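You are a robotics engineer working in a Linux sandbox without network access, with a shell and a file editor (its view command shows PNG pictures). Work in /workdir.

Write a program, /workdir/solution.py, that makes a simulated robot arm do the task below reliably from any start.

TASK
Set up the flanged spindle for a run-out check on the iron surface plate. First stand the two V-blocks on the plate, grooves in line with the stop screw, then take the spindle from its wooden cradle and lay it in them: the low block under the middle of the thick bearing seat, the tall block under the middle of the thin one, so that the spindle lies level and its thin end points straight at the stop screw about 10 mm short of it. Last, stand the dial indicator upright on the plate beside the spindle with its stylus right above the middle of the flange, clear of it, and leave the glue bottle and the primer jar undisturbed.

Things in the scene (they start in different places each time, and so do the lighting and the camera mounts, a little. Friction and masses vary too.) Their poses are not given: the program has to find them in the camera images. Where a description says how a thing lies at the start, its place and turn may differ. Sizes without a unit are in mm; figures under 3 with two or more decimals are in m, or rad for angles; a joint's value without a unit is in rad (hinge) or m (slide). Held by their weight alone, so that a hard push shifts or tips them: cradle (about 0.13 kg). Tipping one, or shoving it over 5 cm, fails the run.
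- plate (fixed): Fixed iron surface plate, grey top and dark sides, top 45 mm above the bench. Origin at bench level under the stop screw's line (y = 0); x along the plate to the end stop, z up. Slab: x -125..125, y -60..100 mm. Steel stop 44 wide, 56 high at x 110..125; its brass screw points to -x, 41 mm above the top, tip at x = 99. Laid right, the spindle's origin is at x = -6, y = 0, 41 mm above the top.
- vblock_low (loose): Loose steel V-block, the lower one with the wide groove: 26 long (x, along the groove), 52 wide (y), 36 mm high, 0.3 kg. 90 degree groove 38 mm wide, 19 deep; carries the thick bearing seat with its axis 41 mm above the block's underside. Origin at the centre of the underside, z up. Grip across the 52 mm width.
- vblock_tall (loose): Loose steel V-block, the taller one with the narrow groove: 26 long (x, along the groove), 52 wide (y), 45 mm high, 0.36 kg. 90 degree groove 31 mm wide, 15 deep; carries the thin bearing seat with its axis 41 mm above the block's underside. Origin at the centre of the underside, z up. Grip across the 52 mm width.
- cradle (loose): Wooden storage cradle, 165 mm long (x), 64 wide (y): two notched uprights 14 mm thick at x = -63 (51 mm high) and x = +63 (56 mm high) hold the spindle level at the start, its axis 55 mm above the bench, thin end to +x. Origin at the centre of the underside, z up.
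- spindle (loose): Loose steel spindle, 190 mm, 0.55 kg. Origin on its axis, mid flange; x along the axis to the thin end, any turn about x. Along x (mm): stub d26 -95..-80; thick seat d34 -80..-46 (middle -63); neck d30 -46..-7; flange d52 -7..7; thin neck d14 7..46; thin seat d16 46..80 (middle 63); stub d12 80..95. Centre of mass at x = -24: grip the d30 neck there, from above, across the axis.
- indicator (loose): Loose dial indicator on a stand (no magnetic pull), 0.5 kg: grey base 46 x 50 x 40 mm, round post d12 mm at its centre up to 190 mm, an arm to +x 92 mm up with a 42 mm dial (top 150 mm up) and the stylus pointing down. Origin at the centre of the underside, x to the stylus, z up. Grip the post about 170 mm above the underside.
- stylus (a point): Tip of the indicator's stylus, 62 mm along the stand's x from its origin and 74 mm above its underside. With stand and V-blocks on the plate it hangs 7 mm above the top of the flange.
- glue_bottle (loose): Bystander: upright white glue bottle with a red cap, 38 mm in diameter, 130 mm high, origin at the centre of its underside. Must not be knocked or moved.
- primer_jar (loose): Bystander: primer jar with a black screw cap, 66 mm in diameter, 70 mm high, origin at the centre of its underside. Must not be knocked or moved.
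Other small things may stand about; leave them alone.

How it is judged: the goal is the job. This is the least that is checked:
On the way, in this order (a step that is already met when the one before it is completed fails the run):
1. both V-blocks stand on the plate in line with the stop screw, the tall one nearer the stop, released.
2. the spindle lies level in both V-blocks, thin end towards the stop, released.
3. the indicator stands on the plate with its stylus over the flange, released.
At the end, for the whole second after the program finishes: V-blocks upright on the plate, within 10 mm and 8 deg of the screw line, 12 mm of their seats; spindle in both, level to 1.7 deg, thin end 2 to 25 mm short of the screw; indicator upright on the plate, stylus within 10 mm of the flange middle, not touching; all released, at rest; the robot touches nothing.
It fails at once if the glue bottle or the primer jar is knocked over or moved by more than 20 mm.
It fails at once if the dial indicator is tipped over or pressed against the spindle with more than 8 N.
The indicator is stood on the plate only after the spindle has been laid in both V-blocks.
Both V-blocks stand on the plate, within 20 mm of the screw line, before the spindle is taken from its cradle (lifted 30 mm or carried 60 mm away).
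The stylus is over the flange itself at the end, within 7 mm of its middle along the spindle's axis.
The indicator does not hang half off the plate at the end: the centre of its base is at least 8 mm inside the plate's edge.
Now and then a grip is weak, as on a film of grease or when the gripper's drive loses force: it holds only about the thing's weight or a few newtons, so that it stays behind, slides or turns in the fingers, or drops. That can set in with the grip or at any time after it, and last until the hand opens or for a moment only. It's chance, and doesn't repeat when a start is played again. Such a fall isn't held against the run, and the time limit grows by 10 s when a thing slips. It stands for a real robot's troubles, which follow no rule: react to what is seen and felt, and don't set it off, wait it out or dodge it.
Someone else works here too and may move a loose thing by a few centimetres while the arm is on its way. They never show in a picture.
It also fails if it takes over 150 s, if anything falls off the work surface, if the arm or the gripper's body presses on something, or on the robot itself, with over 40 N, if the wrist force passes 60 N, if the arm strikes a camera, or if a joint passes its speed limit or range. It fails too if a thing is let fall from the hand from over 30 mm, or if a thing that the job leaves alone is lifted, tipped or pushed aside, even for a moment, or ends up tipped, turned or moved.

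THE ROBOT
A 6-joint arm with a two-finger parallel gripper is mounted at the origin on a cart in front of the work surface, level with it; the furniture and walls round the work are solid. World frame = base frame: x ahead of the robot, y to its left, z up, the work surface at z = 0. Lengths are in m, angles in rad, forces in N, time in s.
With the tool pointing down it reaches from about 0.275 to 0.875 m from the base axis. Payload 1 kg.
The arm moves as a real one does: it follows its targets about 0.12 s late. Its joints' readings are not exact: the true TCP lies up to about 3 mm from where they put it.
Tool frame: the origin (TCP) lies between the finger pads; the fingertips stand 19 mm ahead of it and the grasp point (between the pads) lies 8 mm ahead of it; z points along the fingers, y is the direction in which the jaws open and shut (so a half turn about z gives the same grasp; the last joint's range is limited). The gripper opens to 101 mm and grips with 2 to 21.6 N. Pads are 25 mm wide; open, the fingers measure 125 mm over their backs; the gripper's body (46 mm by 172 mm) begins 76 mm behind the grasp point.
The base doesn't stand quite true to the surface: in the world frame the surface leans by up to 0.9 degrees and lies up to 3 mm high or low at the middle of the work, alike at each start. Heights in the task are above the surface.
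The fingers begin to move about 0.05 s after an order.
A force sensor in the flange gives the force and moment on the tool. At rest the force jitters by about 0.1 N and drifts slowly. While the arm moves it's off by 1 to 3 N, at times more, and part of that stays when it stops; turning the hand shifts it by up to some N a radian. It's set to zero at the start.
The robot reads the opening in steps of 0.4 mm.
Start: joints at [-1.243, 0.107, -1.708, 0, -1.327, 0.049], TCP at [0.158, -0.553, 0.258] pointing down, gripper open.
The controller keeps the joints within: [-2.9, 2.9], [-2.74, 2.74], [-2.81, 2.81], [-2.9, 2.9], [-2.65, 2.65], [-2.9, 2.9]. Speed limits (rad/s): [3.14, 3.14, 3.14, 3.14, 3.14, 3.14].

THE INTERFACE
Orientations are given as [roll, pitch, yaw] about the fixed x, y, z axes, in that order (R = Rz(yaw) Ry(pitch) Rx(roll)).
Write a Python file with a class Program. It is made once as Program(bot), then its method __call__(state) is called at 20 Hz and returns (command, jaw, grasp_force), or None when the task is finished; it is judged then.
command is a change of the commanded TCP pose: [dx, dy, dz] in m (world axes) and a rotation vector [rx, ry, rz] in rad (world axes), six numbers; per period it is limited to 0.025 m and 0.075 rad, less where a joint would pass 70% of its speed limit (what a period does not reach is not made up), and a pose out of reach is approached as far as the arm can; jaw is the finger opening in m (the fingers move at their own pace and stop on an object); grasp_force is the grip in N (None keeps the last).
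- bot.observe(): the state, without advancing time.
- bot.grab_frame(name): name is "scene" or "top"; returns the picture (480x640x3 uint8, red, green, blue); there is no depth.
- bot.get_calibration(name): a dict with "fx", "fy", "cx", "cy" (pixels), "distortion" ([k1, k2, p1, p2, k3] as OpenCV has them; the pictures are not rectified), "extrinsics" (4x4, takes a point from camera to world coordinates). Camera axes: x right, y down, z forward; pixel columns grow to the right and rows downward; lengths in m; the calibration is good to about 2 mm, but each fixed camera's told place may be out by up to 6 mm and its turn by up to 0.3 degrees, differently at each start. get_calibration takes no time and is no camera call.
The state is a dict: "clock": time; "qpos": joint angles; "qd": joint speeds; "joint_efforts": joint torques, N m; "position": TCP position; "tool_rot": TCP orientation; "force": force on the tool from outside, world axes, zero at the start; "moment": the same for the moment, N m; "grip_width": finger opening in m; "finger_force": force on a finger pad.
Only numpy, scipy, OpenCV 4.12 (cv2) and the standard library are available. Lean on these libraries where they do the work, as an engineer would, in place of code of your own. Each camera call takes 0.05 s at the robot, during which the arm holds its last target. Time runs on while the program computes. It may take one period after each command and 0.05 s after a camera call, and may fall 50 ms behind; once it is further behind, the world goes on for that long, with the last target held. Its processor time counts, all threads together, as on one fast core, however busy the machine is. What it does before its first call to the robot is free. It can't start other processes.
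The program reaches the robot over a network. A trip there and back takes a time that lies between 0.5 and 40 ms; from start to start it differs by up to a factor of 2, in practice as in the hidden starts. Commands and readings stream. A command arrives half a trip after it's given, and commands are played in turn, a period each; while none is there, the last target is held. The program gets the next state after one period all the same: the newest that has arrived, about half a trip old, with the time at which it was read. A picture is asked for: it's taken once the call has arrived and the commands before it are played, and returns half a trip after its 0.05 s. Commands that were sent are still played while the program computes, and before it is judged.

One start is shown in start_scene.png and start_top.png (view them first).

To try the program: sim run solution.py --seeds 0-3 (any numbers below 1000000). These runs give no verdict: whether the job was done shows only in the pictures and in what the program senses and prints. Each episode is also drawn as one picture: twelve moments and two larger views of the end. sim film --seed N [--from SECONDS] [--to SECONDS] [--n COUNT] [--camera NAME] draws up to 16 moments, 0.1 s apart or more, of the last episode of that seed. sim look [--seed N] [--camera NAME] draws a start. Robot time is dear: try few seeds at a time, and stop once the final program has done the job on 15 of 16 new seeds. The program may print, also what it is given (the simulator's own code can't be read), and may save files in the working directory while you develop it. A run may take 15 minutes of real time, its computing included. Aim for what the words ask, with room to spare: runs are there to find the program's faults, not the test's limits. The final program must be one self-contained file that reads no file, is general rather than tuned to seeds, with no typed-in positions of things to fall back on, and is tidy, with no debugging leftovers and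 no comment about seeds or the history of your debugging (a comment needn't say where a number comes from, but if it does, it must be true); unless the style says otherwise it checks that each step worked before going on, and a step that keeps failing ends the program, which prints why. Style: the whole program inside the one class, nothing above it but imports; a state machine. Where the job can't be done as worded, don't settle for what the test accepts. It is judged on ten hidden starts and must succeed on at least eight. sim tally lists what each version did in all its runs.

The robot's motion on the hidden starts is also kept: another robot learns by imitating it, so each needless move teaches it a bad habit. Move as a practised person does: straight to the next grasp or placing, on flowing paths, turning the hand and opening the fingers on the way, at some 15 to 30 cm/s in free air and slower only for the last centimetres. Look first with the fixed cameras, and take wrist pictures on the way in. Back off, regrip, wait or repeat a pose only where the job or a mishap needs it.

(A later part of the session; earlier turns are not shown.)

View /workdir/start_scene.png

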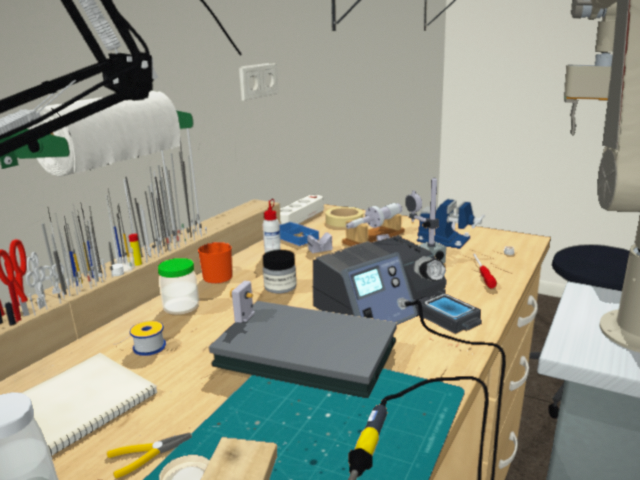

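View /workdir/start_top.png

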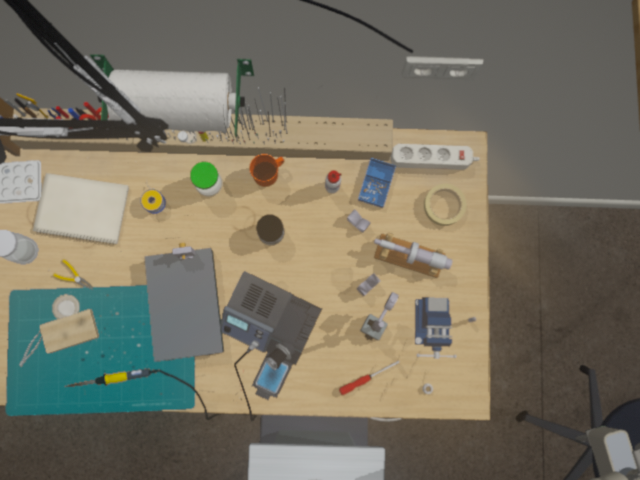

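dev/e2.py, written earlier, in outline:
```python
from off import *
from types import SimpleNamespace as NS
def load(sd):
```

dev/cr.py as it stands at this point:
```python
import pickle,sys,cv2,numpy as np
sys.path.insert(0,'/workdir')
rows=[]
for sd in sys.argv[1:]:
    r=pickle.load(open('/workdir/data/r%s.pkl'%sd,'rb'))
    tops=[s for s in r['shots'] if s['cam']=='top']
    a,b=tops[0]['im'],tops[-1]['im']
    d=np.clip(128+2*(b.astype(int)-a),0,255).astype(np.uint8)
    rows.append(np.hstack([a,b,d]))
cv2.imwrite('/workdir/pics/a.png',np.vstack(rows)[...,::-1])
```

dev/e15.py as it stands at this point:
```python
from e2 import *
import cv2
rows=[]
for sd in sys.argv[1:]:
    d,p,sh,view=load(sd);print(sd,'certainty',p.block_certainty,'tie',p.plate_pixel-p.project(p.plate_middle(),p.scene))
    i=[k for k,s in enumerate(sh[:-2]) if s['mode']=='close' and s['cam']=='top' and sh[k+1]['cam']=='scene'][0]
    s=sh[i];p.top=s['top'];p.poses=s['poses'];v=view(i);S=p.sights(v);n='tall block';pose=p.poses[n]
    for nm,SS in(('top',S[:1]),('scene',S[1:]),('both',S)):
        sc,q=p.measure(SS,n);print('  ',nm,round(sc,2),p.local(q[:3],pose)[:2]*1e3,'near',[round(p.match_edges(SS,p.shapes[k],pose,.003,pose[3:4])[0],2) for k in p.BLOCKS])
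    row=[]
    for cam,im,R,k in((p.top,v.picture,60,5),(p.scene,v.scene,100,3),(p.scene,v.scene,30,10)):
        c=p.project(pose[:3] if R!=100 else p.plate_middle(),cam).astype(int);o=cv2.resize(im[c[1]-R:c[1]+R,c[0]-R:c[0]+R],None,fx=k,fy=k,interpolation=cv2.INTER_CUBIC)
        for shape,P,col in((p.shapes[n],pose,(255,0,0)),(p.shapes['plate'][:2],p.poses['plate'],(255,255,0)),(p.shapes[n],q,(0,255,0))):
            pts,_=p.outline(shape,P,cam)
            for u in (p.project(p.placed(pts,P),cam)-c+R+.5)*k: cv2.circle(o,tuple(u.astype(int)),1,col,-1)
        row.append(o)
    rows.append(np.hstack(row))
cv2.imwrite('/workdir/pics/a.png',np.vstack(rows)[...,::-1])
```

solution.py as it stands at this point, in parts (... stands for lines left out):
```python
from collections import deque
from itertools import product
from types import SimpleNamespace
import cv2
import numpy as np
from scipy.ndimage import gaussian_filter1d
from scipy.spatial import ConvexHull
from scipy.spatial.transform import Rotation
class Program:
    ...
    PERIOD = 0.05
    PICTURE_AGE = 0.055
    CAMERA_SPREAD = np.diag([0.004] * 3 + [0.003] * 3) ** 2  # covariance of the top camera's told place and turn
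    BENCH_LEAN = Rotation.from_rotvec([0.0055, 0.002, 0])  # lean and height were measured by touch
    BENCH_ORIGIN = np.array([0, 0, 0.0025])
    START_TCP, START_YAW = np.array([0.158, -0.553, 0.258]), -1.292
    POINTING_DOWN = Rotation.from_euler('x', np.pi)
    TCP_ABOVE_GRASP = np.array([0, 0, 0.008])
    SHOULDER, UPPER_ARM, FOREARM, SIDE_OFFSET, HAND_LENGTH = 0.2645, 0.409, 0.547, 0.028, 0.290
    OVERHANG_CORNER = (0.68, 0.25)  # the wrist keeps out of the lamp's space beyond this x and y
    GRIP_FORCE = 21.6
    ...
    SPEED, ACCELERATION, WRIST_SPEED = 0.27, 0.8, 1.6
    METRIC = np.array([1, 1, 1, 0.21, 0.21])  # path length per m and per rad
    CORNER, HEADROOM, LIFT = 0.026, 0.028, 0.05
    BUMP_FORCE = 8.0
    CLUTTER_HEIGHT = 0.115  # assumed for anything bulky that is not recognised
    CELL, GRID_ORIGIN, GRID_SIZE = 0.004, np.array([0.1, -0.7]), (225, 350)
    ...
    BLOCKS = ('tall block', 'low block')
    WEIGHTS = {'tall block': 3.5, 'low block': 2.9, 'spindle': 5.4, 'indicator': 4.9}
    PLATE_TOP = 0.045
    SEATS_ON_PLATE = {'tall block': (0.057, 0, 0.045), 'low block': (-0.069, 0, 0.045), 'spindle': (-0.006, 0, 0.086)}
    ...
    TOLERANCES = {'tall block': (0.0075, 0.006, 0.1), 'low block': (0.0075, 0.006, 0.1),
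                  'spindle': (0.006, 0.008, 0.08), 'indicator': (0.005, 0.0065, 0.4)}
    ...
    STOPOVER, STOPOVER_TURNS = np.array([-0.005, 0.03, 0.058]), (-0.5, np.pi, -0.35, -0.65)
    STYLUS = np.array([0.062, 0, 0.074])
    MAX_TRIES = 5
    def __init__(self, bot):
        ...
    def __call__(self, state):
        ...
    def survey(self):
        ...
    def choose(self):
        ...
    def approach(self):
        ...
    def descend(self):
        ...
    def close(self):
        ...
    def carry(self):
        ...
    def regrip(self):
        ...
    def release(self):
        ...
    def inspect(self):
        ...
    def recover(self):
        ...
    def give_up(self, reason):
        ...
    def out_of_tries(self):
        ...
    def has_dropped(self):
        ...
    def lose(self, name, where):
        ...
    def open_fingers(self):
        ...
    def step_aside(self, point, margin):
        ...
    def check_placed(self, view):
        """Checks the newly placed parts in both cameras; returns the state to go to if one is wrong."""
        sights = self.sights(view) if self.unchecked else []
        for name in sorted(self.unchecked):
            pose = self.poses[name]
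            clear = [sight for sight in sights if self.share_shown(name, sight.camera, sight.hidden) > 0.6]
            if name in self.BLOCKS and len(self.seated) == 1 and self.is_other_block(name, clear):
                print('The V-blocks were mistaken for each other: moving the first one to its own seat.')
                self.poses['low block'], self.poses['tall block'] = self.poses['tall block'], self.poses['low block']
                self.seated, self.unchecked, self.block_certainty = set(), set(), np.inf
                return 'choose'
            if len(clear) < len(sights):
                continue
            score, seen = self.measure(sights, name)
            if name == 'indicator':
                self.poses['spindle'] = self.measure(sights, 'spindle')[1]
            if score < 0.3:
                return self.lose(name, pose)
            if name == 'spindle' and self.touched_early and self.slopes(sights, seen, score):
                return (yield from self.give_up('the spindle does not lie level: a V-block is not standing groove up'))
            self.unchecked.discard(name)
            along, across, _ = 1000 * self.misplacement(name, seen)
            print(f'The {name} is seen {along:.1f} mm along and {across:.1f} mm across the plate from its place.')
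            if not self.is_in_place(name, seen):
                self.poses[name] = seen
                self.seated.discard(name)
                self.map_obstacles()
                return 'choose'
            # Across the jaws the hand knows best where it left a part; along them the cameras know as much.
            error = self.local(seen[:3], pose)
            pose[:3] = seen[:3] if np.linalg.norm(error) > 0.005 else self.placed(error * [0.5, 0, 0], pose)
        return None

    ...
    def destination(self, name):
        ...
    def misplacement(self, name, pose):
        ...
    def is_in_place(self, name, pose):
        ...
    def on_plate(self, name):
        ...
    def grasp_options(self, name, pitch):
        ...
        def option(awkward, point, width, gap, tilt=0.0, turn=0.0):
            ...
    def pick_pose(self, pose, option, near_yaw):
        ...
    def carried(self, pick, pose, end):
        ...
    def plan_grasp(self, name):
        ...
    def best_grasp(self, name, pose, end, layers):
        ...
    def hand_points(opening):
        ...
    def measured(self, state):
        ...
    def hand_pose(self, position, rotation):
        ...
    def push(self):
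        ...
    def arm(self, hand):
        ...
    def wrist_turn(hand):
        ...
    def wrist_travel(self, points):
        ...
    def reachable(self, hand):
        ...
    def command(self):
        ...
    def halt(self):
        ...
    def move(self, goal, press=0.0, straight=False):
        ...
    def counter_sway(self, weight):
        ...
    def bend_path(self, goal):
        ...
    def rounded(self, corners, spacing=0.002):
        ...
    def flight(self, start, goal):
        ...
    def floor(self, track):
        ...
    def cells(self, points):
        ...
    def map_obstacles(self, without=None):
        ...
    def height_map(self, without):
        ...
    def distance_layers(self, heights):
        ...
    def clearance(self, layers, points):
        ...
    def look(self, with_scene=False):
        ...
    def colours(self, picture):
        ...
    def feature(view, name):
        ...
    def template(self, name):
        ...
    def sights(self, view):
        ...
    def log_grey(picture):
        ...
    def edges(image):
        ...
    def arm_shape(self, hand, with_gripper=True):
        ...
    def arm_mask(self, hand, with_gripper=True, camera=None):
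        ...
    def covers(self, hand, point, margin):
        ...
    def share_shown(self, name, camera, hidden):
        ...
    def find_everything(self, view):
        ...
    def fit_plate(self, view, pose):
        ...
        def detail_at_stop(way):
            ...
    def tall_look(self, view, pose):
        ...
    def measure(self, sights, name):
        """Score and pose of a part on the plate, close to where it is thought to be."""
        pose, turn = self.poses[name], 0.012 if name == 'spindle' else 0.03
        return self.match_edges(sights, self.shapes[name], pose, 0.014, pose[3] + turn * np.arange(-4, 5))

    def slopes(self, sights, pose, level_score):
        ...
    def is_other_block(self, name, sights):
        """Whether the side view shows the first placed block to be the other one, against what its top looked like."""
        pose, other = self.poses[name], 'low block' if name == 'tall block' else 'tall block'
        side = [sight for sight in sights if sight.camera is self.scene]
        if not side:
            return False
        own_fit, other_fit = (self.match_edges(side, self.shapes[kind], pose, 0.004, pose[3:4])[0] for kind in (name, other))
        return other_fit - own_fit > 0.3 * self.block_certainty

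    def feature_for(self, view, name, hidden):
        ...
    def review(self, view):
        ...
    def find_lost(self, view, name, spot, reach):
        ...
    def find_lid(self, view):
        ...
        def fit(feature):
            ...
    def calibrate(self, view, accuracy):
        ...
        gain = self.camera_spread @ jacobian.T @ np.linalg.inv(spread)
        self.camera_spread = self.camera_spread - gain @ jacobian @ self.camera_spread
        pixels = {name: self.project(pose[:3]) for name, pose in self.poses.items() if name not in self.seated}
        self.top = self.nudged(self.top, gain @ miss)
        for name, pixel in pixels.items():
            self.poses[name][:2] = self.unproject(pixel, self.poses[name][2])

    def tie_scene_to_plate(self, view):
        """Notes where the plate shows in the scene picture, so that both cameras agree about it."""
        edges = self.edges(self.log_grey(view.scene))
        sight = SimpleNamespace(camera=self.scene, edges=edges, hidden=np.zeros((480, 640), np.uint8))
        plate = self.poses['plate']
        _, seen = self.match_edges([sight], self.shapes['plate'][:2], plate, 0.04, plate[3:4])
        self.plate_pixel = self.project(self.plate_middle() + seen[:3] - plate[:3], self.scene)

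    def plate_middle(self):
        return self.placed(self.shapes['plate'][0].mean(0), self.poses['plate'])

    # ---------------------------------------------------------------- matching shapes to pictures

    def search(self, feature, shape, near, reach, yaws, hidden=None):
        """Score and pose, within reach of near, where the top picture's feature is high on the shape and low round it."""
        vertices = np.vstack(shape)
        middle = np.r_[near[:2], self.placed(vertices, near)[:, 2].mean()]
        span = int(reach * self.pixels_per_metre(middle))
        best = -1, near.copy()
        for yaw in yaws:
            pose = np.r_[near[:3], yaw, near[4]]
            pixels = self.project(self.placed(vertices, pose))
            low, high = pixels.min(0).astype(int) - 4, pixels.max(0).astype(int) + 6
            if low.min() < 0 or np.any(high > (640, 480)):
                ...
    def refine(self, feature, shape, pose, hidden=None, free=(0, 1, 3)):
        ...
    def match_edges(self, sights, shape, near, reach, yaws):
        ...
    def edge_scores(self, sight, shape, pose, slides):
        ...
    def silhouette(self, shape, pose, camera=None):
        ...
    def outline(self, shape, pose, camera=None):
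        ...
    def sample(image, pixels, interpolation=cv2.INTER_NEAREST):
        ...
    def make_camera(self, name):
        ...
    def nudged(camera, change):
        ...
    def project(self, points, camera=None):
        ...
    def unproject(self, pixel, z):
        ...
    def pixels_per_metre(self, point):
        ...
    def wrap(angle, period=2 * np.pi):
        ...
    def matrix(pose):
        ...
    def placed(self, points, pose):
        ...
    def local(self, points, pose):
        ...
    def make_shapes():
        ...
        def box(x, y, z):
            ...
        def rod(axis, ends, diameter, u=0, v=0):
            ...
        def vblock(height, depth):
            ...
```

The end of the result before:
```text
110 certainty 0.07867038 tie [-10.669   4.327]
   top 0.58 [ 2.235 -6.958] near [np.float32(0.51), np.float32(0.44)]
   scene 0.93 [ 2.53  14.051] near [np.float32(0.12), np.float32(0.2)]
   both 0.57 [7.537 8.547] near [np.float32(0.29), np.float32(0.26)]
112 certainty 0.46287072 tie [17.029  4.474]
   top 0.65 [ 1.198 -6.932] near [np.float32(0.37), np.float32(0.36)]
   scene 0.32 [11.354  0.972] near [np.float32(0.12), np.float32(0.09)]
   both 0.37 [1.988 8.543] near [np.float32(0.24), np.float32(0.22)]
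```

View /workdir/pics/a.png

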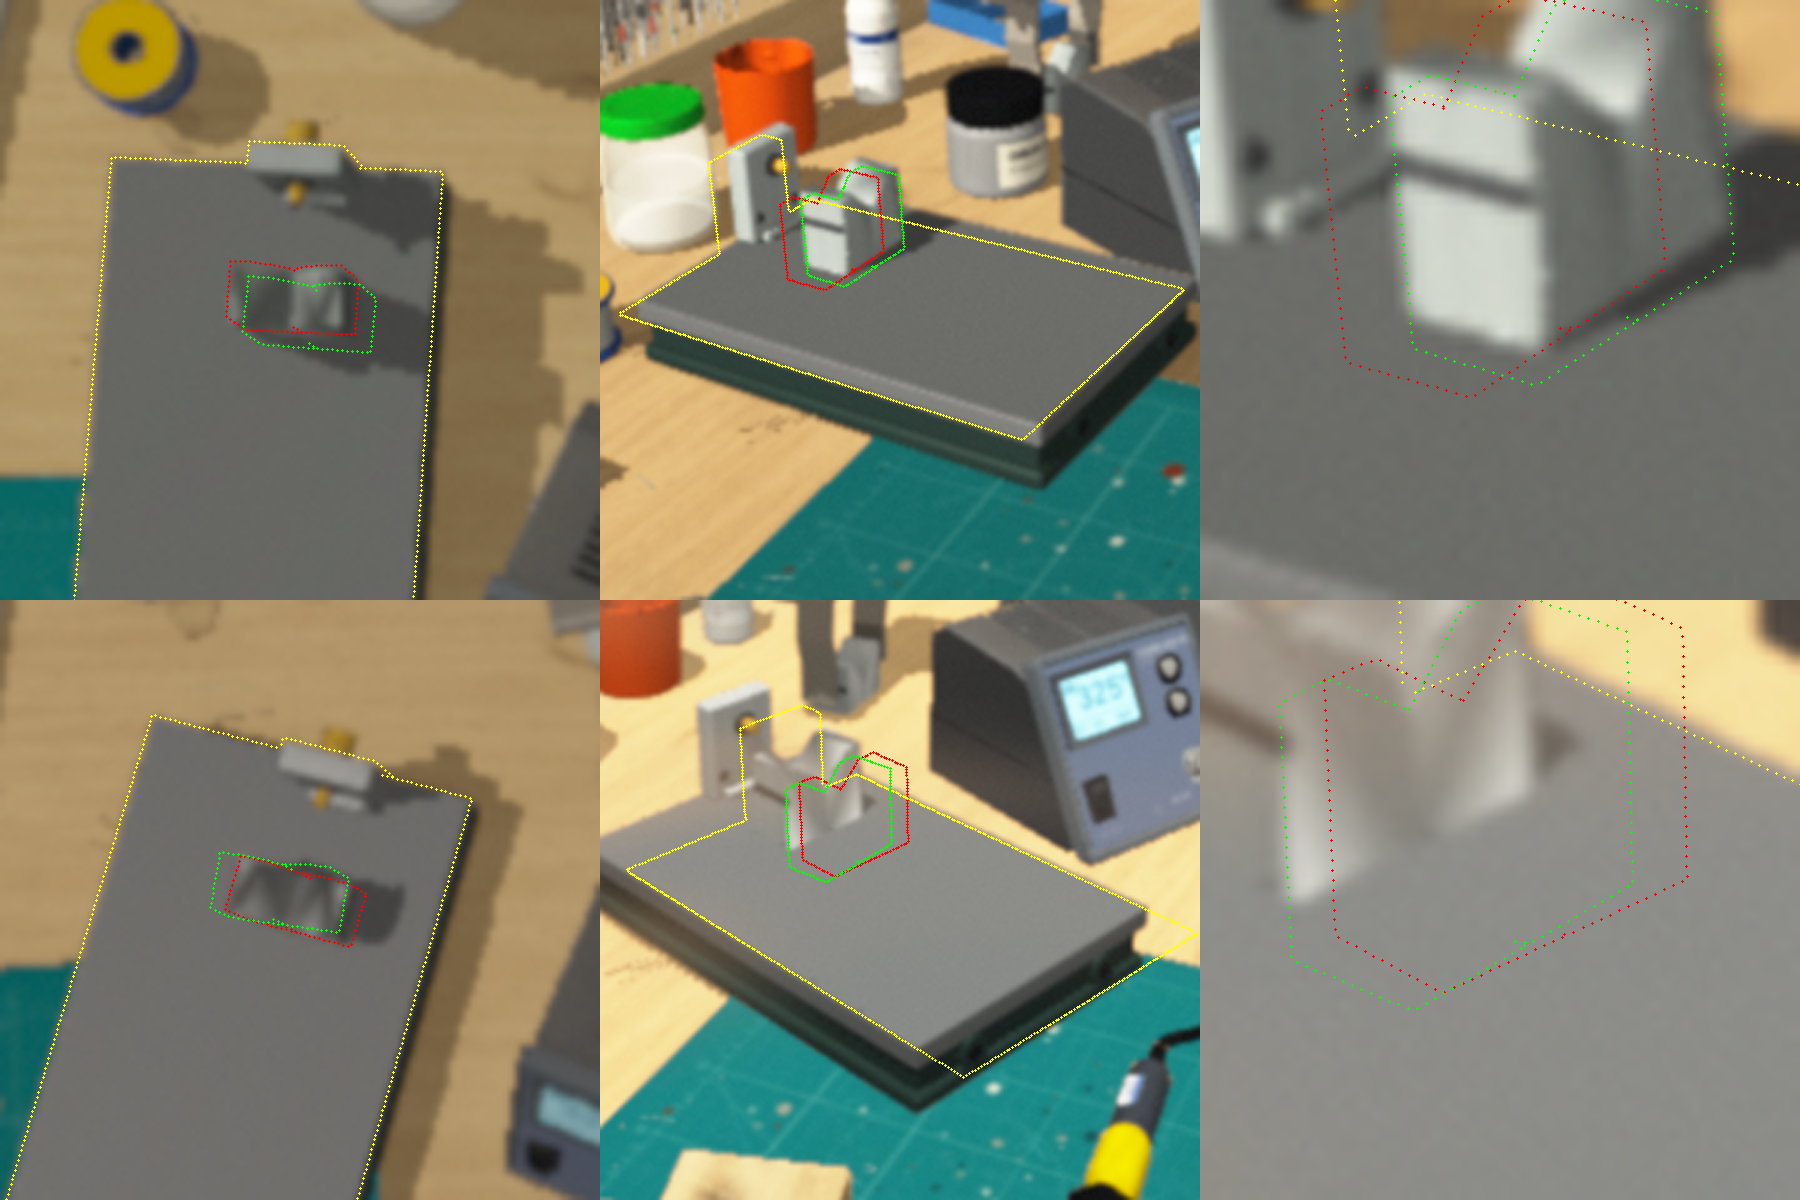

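```bash
cd /workdir && cp solution.py dev/v_final1.py && python3 - <<'E'
s=open('solution.py').read()
a=s.index("    def tie_scene_to_plate");b=s.index("    def plate_middle")
s=s[:a]+'''    def tie_scene_to_plate(self, view):
        """Notes where the plate shows in the scene picture, so that both cameras agree about it.

        The slab's sides have edges parallel to the top's, so the top is first found by being plain up to its rim.
        """
        plate, shape, span = self.poses['plate'], self.shapes['plate'][:2], 16
        slope = cv2.morphologyEx(cv2.GaussianBlur(view.scene, (0, 0), 0.7), cv2.MORPH_GRADIENT, np.ones((3, 3))).max(2)
        depth = cv2.distanceTransform(self.silhouette(shape[:1], plate, self.scene), cv2.DIST_L2, 5)
        depth[cv2.dilate(self.silhouette(shape[1:], plate, self.scene), np.ones((9, 9))) > 0] = 0
        rim, inside = (depth > 0) & (depth < 1.5), (depth > 2.5) & (depth < 12)
        kernel = (rim / rim.sum() - 3 * inside / inside.sum()).astype(np.float32)[span:-span, span:-span]
        scores = cv2.matchTemplate(np.minimum(slope, 15).astype(np.float32), kernel, cv2.TM_CCORR)
        self.scene.centre = self.scene.centre + cv2.minMaxLoc(scores)[3] - span
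        edges = self.edges(self.log_grey(view.scene))
        sight = SimpleNamespace(camera=self.scene, edges=edges, hidden=np.zeros((480, 640), np.uint8))
        _, seen = self.match_edges([sight], shape, plate, 0.004, plate[3:4])
        self.plate_pixel = self.project(self.plate_middle() + seen[:3] - plate[:3], self.scene)

'''+s[b:]
open('solution.py','w').write(s)
E
cd dev; cat off.py; cat > e16.py <<'E'
from off import *
from types import SimpleNamespace as NS
import cv2
ims=[];A=[]
for s in list(range(60))+[110,112]:
    if s<100: p=Program(Bot(L(s)));v=p.look(True);p.find_everything(v)
    else:
        import e2;d,p,sh,view=e2.load(s);v=p.first_view;p.scene=p.make_camera('scene')
    pl=p.poses['plate'];m0=p.project(p.plate_middle(),p.scene)
    sg=NS(camera=p.scene,edges=p.edges(p.log_grey(v.scene)),hidden=np.zeros((480,640),np.uint8))
    old=p.project(p.plate_middle()+p.match_edges([sg],p.shapes['plate'][:2],pl,.04,pl[3:4])[1][:3]-pl[:3],p.scene)-m0
    c0=p.scene.centre.copy();t=time.process_time();p.tie_scene_to_plate(v);t=time.process_time()-t;new=p.plate_pixel-m0;A.append(new)
    if np.linalg.norm(new-old)>1.5:
        print(s,'old',old.round(1),'coarse',p.scene.centre-c0,'new',new.round(1),'%.0f ms'%(t*1e3))
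        p.scene.centre=c0+new;R=110;k=2;c=p.project(p.plate_middle(),p.scene).astype(int);o=cv2.resize(v.scene[c[1]-70:c[1]+70,c[0]-R:c[0]+R],None,fx=k,fy=k,interpolation=cv2.INTER_CUBIC)
        pts,_=p.outline(p.shapes['plate'][:2],pl,p.scene)
        for u in (p.project(p.placed(pts[::3],pl),p.scene)-c+[R,70]+.5)*k: cv2.circle(o,tuple(u.astype(int)),1,(255,0,0),-1)
        cv2.putText(o,str(s),(5,25),0,.8,(0,0,255),2);ims.append(o)
print(np.min(A,0),np.max(A,0),np.std(A,0))
while len(ims)%4:ims.append(0*ims[0])
cv2.imwrite('/workdir/pics/a.png',np.vstack([np.hstack(ims[i:i+4]) for i in range(0,len(ims),4)])[...,::-1])
E
python3 e16.py
```

View /workdir/pics/a.png

```text
import sys,time;sys.path[:0]=['/workdir/dev','/workdir']
from u import *
from solution import Program
np.set_printoptions(precision=3,suppress=True,linewidth=250)
cv2.setNumThreads(1)
class Bot:
    def __init__(s,d): s.d=d; s.st=d.get('state'); s.im={n:d[n][0] for n in('top','scene') if isinstance(d.get(n),list)}
    def get_calibration(s,n): return s.d[n+'_cal']
    def observe(s): return s.st
    def grab_frame(s,n): return s.im[n]
29 old [-1.  -3.9] coarse [-5. -5.] new [-4.3 -5.1] 19 ms
110 old [-10.7   4.3] coarse [-6. -1.] new [-4.4 -0.9] 19 ms
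112 old [17.   4.5] coarse [ 0. -5.] new [ 1.4 -4.6] 20 ms
[-10.082  -5.131] [7.238 5.374] [4.188 2.443]
```

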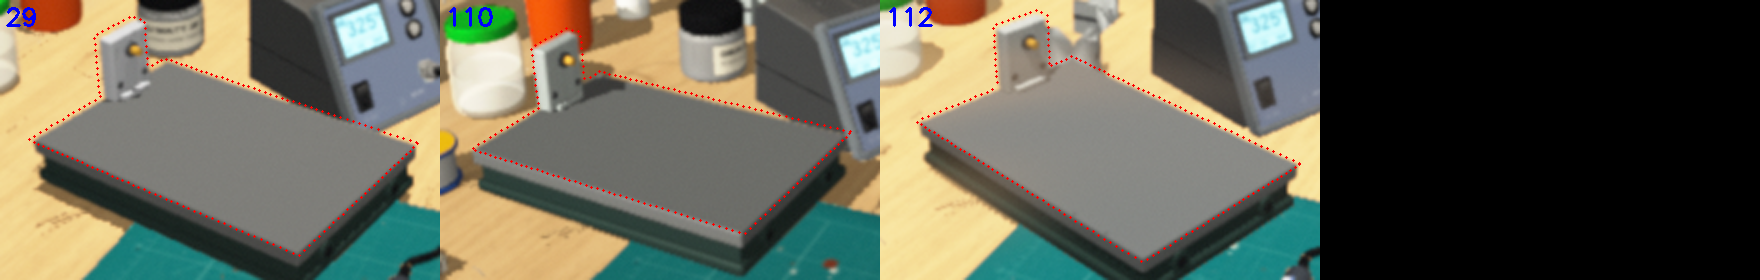

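```bash
cd /workdir/dev && cat > e17.py <<'E'
from e2 import *
ren=lambda P:{{'tall':'tall block','low':'low block'}.get(k,k):v.copy() for k,v in P.items()}
for sd in sys.argv[1:]:
    d,p,sh,view=load(sd);out='%s cert %.2f'%(sd,p.block_certainty)
    for i,s in enumerate(sh[:-2]):
        if s['mode']!='close' or s['cam']!='top' or sh[i+1]['cam']!='scene':continue
        n={'low':'tall block','spi':'low block'}.get(s['part'][:3])
        if not n: continue
        p.top=s['top'];p.poses=ren(s['poses']);v=view(i);S=p.sights(v);pose=p.poses[n];o=[k for k in p.BLOCKS if k!=n][0]
        out+=' | %s'%n[:3]
        for reach in(.004,.012):out+=' %.2f/%.2f'%tuple(p.match_edges(S[1:],p.shapes[k],pose,reach,pose[3:4])[0] for k in (n,o))
        sc,q=p.measure(S,n);out+=' m %.2f %s'%(sc,(p.local(q[:3],pose)[:2]*1e3).round(1))
        if n=='low block':break
    print(out)
E
python3 e17.py 2 3 7 8 9 10 14 19 21 22 23 24 25 110 112
```

```text
2 cert 0.72 | tal 0.77/0.61 0.76/0.61 m 0.68 [0.7 0.2] | low 1.14/0.71 1.15/0.71 m 0.85 [-1.4 -0.3]
3 cert 0.74 | tal 0.82/0.69 0.82/0.69 m 1.00 [0.7 1.4] | low 0.99/0.63 0.99/0.63 m 1.00 [-1.4  0. ]
7 cert 0.90 | tal 1.12/0.77 1.12/0.77 m 1.02 [ 0.9 -1.3] | low 1.42/0.99 1.42/0.99 m 0.99 [ 0.1 -0.7]
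8 cert 0.91 | tal 0.67/0.49 0.67/0.49 m 0.62 [-1.3  0.9] | low 0.61/0.37 0.78/0.49 m 0.63 [-1.7 -6.8]
9 cert 0.98 | tal 1.14/0.75 1.14/0.75 m 0.86 [-0.8 -0.6] | low 0.93/0.53 0.93/0.74 m 0.88 [ 2.1 -0.3]
10 cert 0.79 | tal 0.47/0.41 0.55/0.50 m 0.53 [-2.3 -2.6] | low 0.80/0.47 0.80/0.47 m 0.67 [-2.5  1.6]
14 cert 0.60 | tal 0.66/0.41 0.66/0.41 m 0.59 [ 2.5 -6.1] | low 0.99/0.67 0.98/0.66 m 0.90 [-0.9 -1.3]
19 cert 0.63 | tal 0.75/0.41 0.75/0.41 m 0.78 [-0.5 -0.9] | low 1.10/0.66 1.12/0.65 m 0.85 [1.7 1.9]
21 cert 1.07 | tal 1.11/0.79 1.13/0.82 m 0.88 [ 5.3 -0.9] | tal 1.00/0.69 1.00/0.81 m 0.83 [-0.7 -0.2] | low 0.88/0.71 0.92/0.85 m 0.79 [1.2 3.9]
22 cert 0.92 | tal 0.71/0.52 0.71/0.52 m 0.65 [1.5 1.3] | low 1.00/0.59 1.01/0.76 m 0.84 [-1.2  2.9]
23 cert 0.19 | tal 0.83/0.47 0.83/0.52 m 0.66 [-1.4 -0.3] | low 0.89/0.62 0.90/0.63 m 0.62 [0.5 0.8]
24 cert 0.78 | tal 1.09/0.60 1.10/0.69 m 0.98 [-0.7  2.1] | low 0.83/0.70 0.83/0.91 m 0.82 [ 1.4 -1.4]
25 cert 0.65 | tal 0.84/0.77 0.84/0.77 m 0.78 [ 0.1 -0.7] | low 0.88/0.58 0.89/0.58 m 0.97 [1.2 2.2]
110 cert 0.08 | tal 1.22/0.94 1.23/0.94 m 0.82 [ 1.4 -1.4]
112 cert 0.46 | tal 0.64/0.33 0.64/0.34 m 0.49 [-1.   1.2]
```

```bash
cd /workdir && python3 - <<'E'
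s=open('solution.py').read()
def rep(a,b):
    global s
    assert s.count(a)==1,a
    s=s.replace(a,b)
rep('''        """Score and pose of a part on the plate, close to where it is thought to be."""
        pose, turn = self.poses[name], 0.012 if name == 'spindle' else 0.03
        return self.match_edges(sights, self.shapes[name], pose, 0.014, pose[3] + turn * np.arange(-4, 5))
''','''        """Score and pose of a part on the plate. Shadows have edges too, so a shift counts only if each camera sees it."""
        shape, pose = self.shapes[name], self.poses[name]
        yaws = pose[3] + (0.012 if name == 'spindle' else 0.03) * np.arange(-4, 5)
        score, seen = self.match_edges(sights, shape, pose, 0.014, yaws)
        if np.linalg.norm(seen[:2] - pose[:2]) > 0.005:
            for sight in sights:
                stayed, shifted = (self.match_edges([sight], shape, guess, 0.002, guess[3:4])[0] for guess in (pose, seen))
                if stayed > shifted:
                    return score, pose.copy()
        return score, seen
''')
rep("        return other_fit - own_fit > 0.3 * self.block_certainty","        return other_fit > max(own_fit + 0.3 * self.block_certainty, 0.45)")
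open('solution.py','w').write(s)
E
cd dev; python3 e17.py 8 14 21; sed -i "s/p.poses=s\['poses'\];/p.poses={{'tall':'tall block','low':'low block'}.get(k,k):x for k,x in s['poses'].items()};/; s/for sd in sys.argv\[1:\]:/for a in sys.argv[1:]:\n    sd,J=a.split(':');J=int(J)/; s/=='scene'\]\[0\]/=='scene'][J]/; s/n='tall block'/n=p.BLOCKS[J]/" e15.py; python3 e15.py 8:1 14:0
```

View /workdir/pics/a.png

```text
8 cert 0.91 | tal 0.67/0.49 0.67/0.49 m 0.62 [-1.3  0.9] | low 0.61/0.37 0.78/0.49 m 0.63 [0. 0.]
14 cert 0.60 | tal 0.66/0.41 0.66/0.41 m 0.59 [0. 0.] | low 0.99/0.67 0.98/0.66 m 0.90 [-0.9 -1.3]
21 cert 1.07 | tal 1.11/0.79 1.13/0.82 m 0.88 [ 5.3 -0.9] | tal 1.00/0.69 1.00/0.81 m 0.83 [-0.7 -0.2] | low 0.88/0.71 0.92/0.85 m 0.79 [1.2 3.9]
8 certainty 0.90650815 tie [0.69  0.888]
   top 0.77 [-1.695  3.062] near [np.float32(0.73), np.float32(0.76)]
   scene 0.78 [-1.655 -6.837] near [np.float32(0.37), np.float32(0.59)]
   both 0.63 [0. 0.] near [np.float32(0.51), np.float32(0.58)]
14 certainty 0.6037536 tie [1.28  0.353]
   top 0.83 [2.189 0.327] near [np.float32(0.75), np.float32(0.7)]
   scene 0.66 [-1.584  3.121] near [np.float32(0.66), np.float32(0.4)]
   both 0.59 [0. 0.] near [np.float32(0.5), np.float32(0.4)]
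```

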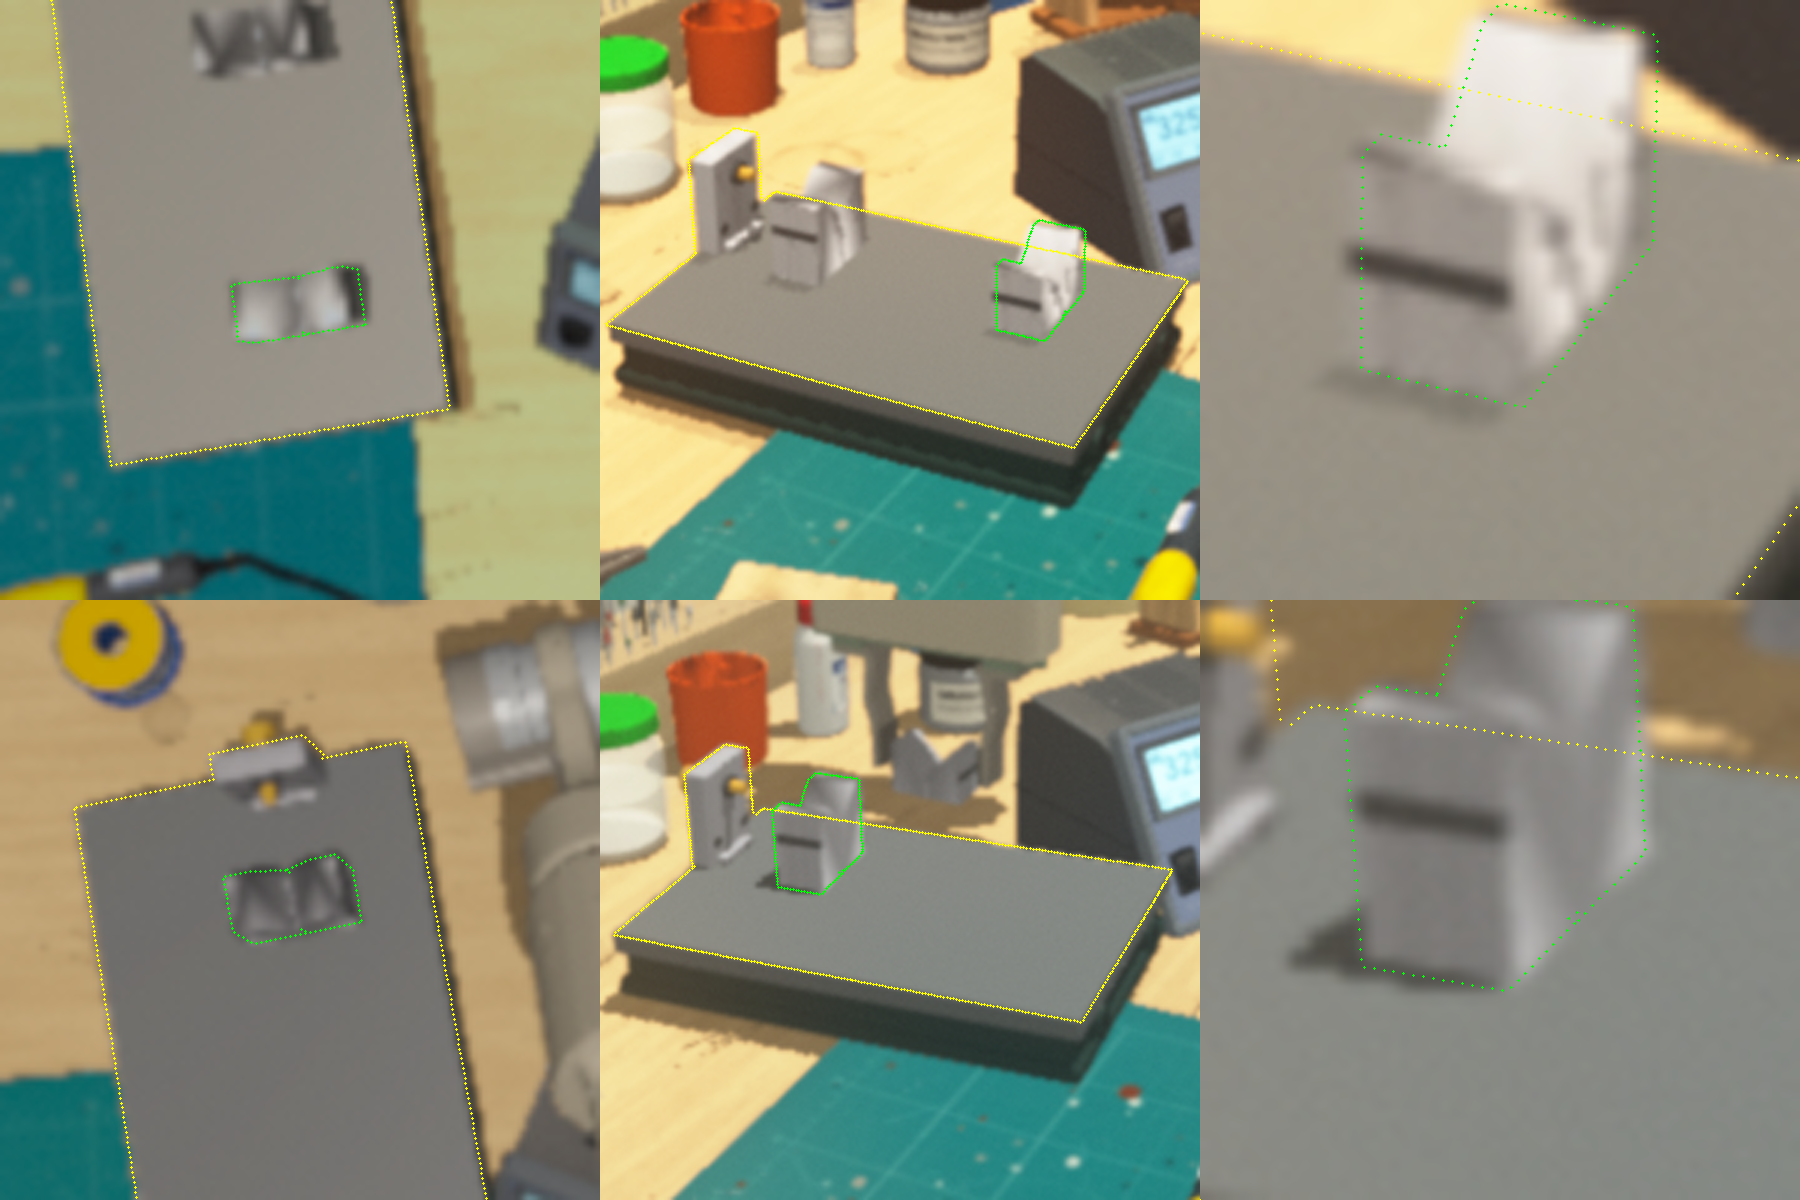

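```bash
cd /workdir/dev && cat > e18.py <<'E'
from e2 import *
from collections import defaultdict
ren=lambda P:{{'tall':'tall block','low':'low block'}.get(k,k):v.copy() for k,v in P.items()}
R=defaultdict(list)
for sd in sys.argv[1:]:
    d,p,sh,view=load(sd)
    for i,s in enumerate(sh[:-2]):
        if s['mode'] not in('close','inspect') or s['cam']!='top' or sh[i+1]['cam']!='scene':continue
        n='indicator' if s['mode']=='inspect' else {'low':'tall block','spi':'low block','ind':'spindle'}.get(s['part'][:3])
        if not n: continue
        p.top=s['top'];p.poses=ren(s['poses']);v=view(i);S=p.sights(v);pose=p.poses[n].copy();M=p.matrix(p.poses['plate'])
        for k,o in (('along',(1,0,0)),('along',(-1,0,0)),('across',(0,1,0)),('across',(0,-1,0))):
            p.poses[n]=pose+np.r_[M@o*.01,0,0];R[n,k].append(np.linalg.norm(p.measure(S,n)[1][:2]-pose[:2])<.0055)
for k,v in R.items():print(k,sum(v),len(v))
E
python3 e18.py 2 3 7 8 10 14 19 22 23 24 25; cd ..; sim film --seed 111 --from 23 --to 30.5 --n 16 --camera top; sim film --seed 114 --from 8.5 --to 16 --n 16 --camera top
```

View /workdir/pics/part_2_106.png

```text
('tall block', 'along') 21 22
('tall block', 'across') 20 22
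('low block', 'along') 24 26
('low block', 'across') 23 26
('spindle', 'along') 22 22
('spindle', 'across') 22 22
('indicator', 'along') 22 22
('indicator', 'across') 16 22
picture: /workdir/pics/part_3_111.png
picture: /workdir/pics/part_4_114.png
```

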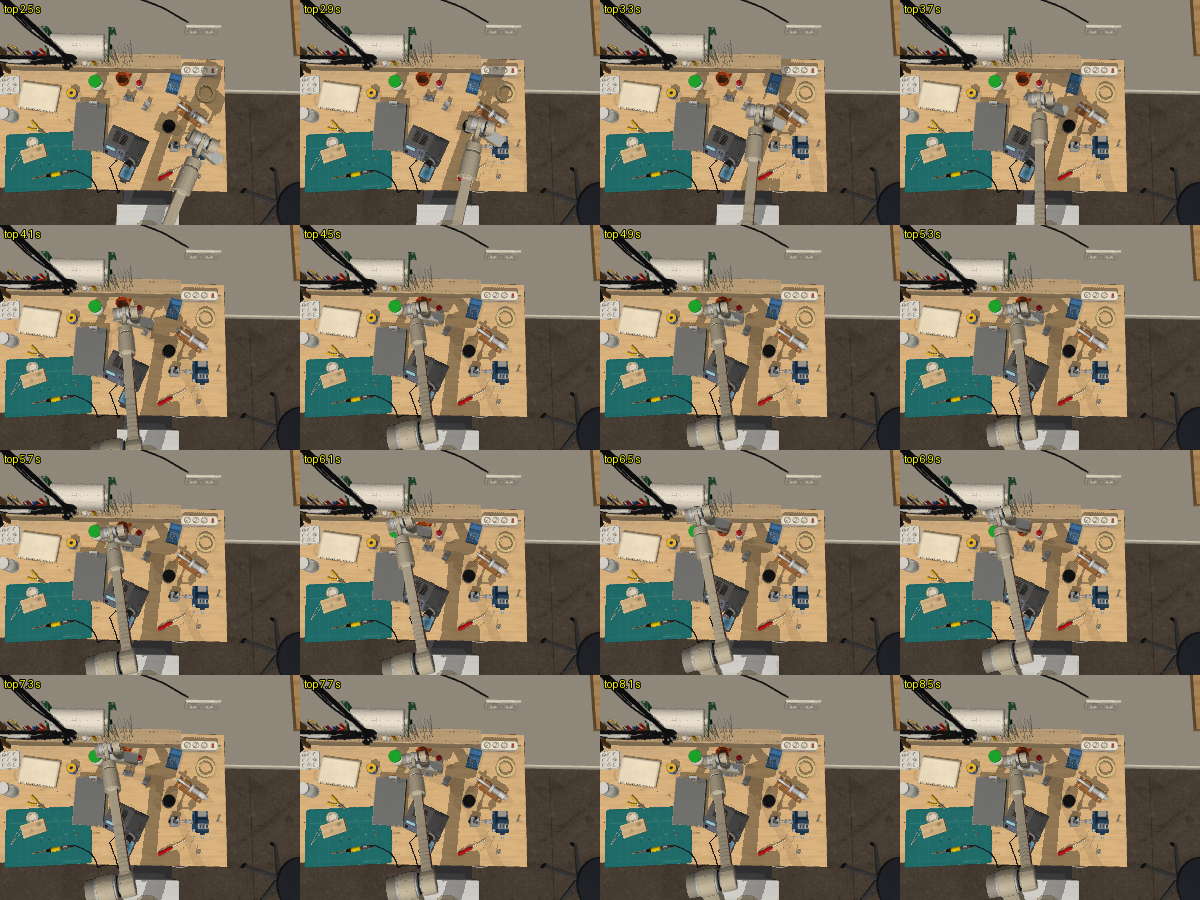

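View /workdir/pics/part_3_111.png

View /workdir/pics/part_4_114.png

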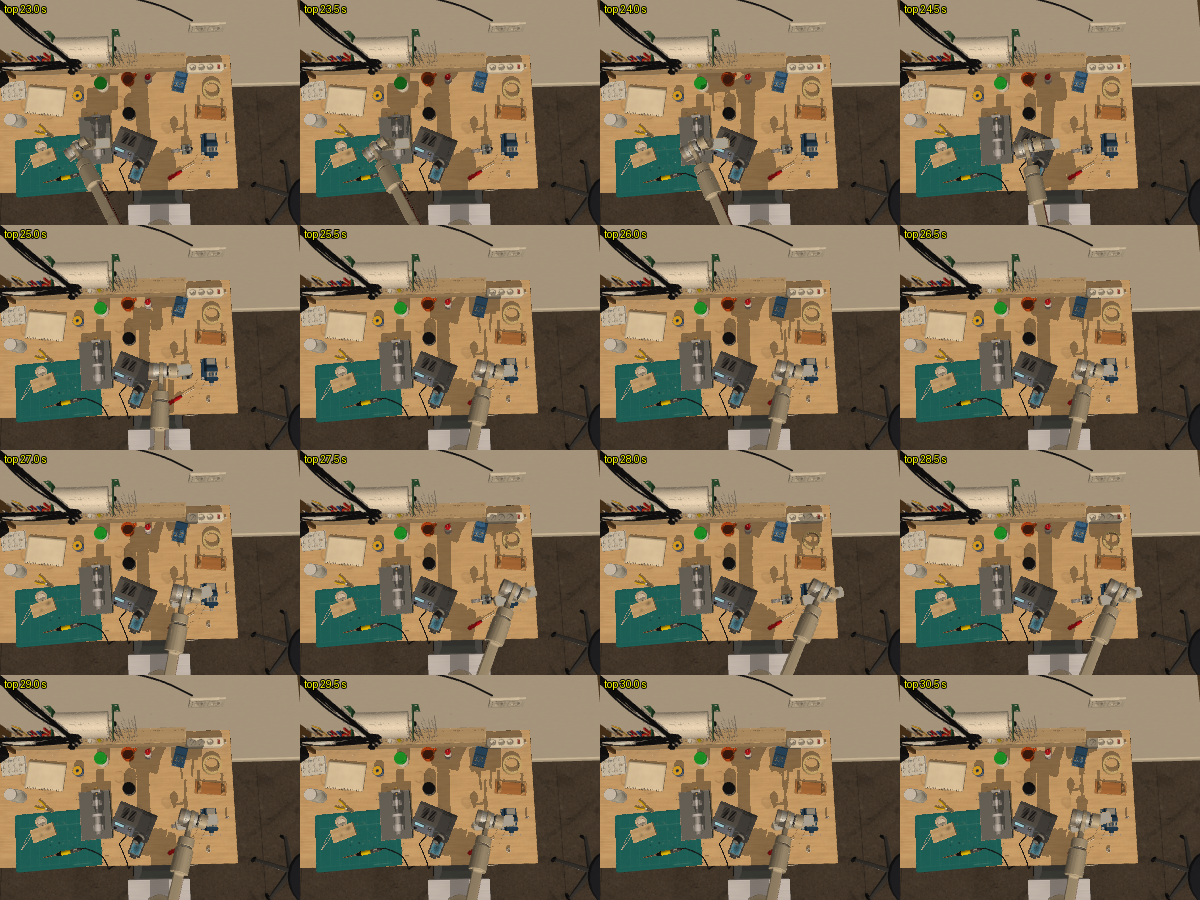

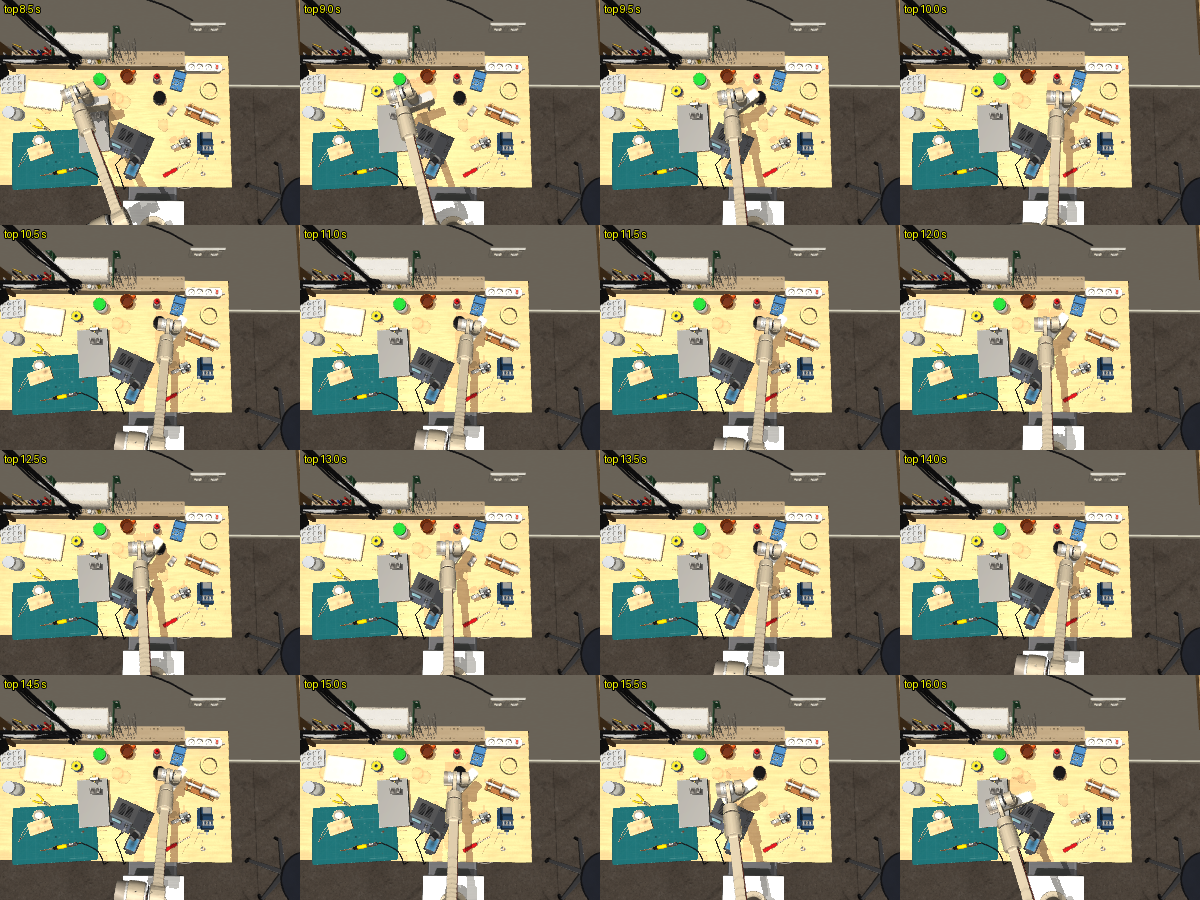

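```bash
cd /workdir && sim run solution.py --seeds 110,112,200-203 | tee -a dev/final2.log | sed 's/ the plate from its place.//; s/(forces smoothed.*limit)//'
```

```text
seed 110: ran (32.13 s, 0.3 s of it while the program computed)
  peaks : {'wrist_N': 8.32, 'joint_speed': 0.38}
  printed:
    The tall block is seen 1.2 mm along and 3.6 mm across
    The low block is seen 0.1 mm along and 4.4 mm across
    The spindle is seen 1.8 mm along and 1.8 mm across
    The indicator is seen 2.6 mm along and 1.9 mm across
    The set-up is complete.
seed 112: ran (34.48 s, 0.31 s of it while the program computed)
  peaks : {'wrist_N': 6.49, 'joint_speed': 0.53}
  printed:
    The tall block is seen 2.4 mm along and 2.0 mm across
    The low block is seen 0.2 mm along and 0.4 mm across
    The spindle is seen 1.1 mm along and 1.2 mm across
    The indicator is seen 1.4 mm along and 1.0 mm across
    The set-up is complete.
seed 200: ran (31.88 s, 0.3 s of it while the program computed)
  peaks : {'wrist_N': 7.97, 'joint_speed': 0.41}
  printed:
    The tall block is seen 2.0 mm along and 1.3 mm across
    The low block is seen 0.4 mm along and 2.0 mm across
    The spindle is seen 2.1 mm along and 3.2 mm across
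    The indicator is seen 1.3 mm along and 1.2 mm across
    The set-up is complete.
seed 201: ran (32.27 s, 0.29 s of it while the program computed)
  peaks : {'wrist_N': 7.27, 'joint_speed': 0.39}
  printed:
    The tall block is seen 0.1 mm along and 3.3 mm across
    The low block is seen 1.6 mm along and 2.2 mm across
    The spindle is seen 2.6 mm along and 1.6 mm across
    The indicator is seen 0.1 mm along and 2.3 mm across
    The set-up is complete.
seed 202: ran (37.07 s, 0.3 s of it while the program computed)
  peaks : {'wrist_N': 6.51, 'joint_speed': 0.38}
  printed:
    The grip on the tall block has lost force: gripping afresh.
    The tall block is seen 2.4 mm along and 1.0 mm across
    The low block is not where it should be: looking for it.
    The low block is seen 0.9 mm along and 1.6 mm across
    The spindle is seen 1.6 mm along and 2.5 mm across
    The indicator is seen 0.4 mm along and 3.8 mm across
    The set-up is complete.
seed 203: ran (31.22 s, 0.32 s of it while the program computed)
  peaks : {'wrist_N': 7.38, 'joint_speed': 0.43}; upsets: ['vblock_low was moved 23 mm at 3.8 s']
  printed:
    The tall block is seen 3.4 mm along and 2.5 mm across
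    The low block is seen 0.9 mm along and 2.1 mm across
    The spindle is seen 1.1 mm along and 2.1 mm across
    The indicator is seen 0.7 mm along and 1.1 mm across
    The set-up is complete.
seed 110 drawn, picture: /workdir/pics/film_130_110.png
seed 112 drawn, picture: /workdir/pics/film_130_112.png
seed 200 drawn, picture: /workdir/pics/film_130_200.png
seed 201 drawn, picture: /workdir/pics/film_130_201.png
seed 202 drawn, picture: /workdir/pics/film_130_202.png
seed 203 drawn, picture: /workdir/pics/film_130_203.png
6 run
```

```bash
cd /workdir && sim run solution.py --seeds 204-209 | tee -a dev/final2.log | sed 's/ the plate from its place.//; s/(forces smoothed.*limit)//' | grep -v drawn
```

```text
seed 204: ran (32.04 s, 0.32 s of it while the program computed)
  peaks : {'wrist_N': 7.1, 'joint_speed': 0.29}
  printed:
    The tall block is seen 0.7 mm along and 0.5 mm across
    The low block is seen 0.5 mm along and 0.7 mm across
    The spindle is seen 1.0 mm along and 0.3 mm across
    The indicator is seen 2.0 mm along and 0.4 mm across
    The set-up is complete.
seed 205: ran (30.34 s, 0.33 s of it while the program computed)
  peaks : {'wrist_N': 8.53, 'joint_speed': 0.42}; upsets: ['vblock_low was moved 21 mm at 3.7 s']
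  printed:
    The tall block is seen 1.7 mm along and 0.8 mm across
    The low block is seen 1.0 mm along and 1.1 mm across
    The spindle is seen 1.2 mm along and 1.8 mm across
    The indicator is seen 0.1 mm along and 1.4 mm across
    The set-up is complete.
seed 206: ran (31.8 s, 0.32 s of it while the program computed)
  peaks : {'wrist_N': 7.25, 'joint_speed': 0.41}; upsets: ['vblock_low was moved 22 mm at 3.8 s']
  printed:
    The low block is seen 1.2 mm along and 1.2 mm across
    The tall block is seen 1.9 mm along and 0.9 mm across
    The spindle is seen 0.3 mm along and 0.8 mm across
    The indicator is seen 0.5 mm along and 1.3 mm across
    The set-up is complete.
seed 207: ran (31.33 s, 0.31 s of it while the program computed)
  peaks : {'wrist_N': 7.8, 'joint_speed': 0.32}; upsets: ['vblock_low was moved 16 mm at 2.8 s']
  printed:
    The tall block is seen 2.3 mm along and 2.1 mm across
    The low block is seen 1.1 mm along and 2.0 mm across
    The spindle is seen 0.1 mm along and 0.4 mm across
    The indicator is seen 0.8 mm along and 1.1 mm across
    The set-up is complete.
seed 208: ran (37.7 s, 0.76 s of it while the program computed)
  peaks : {'wrist_N': 8.78, 'joint_speed': 0.37}
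  printed:
    The tall block is seen 0.2 mm along and 0.4 mm across
    The low block is seen 0.1 mm along and 0.5 mm across
    The indicator is not where it should be: looking for it.
    The spindle is seen 1.6 mm along and 2.7 mm across
    The indicator is seen 0.2 mm along and 2.0 mm across
    The set-up is complete.
seed 209: ran (32.66 s, 0.3 s of it while the program computed)
  peaks : {'wrist_N': 7.76, 'joint_speed': 0.37}
  printed:
    The tall block is seen 1.7 mm along and 2.9 mm across
    The low block is seen 1.7 mm along and 0.6 mm across
    The spindle is seen 0.9 mm along and 1.7 mm across
    The indicator is seen 1.0 mm along and 1.4 mm across
    The set-up is complete.
6 run
```

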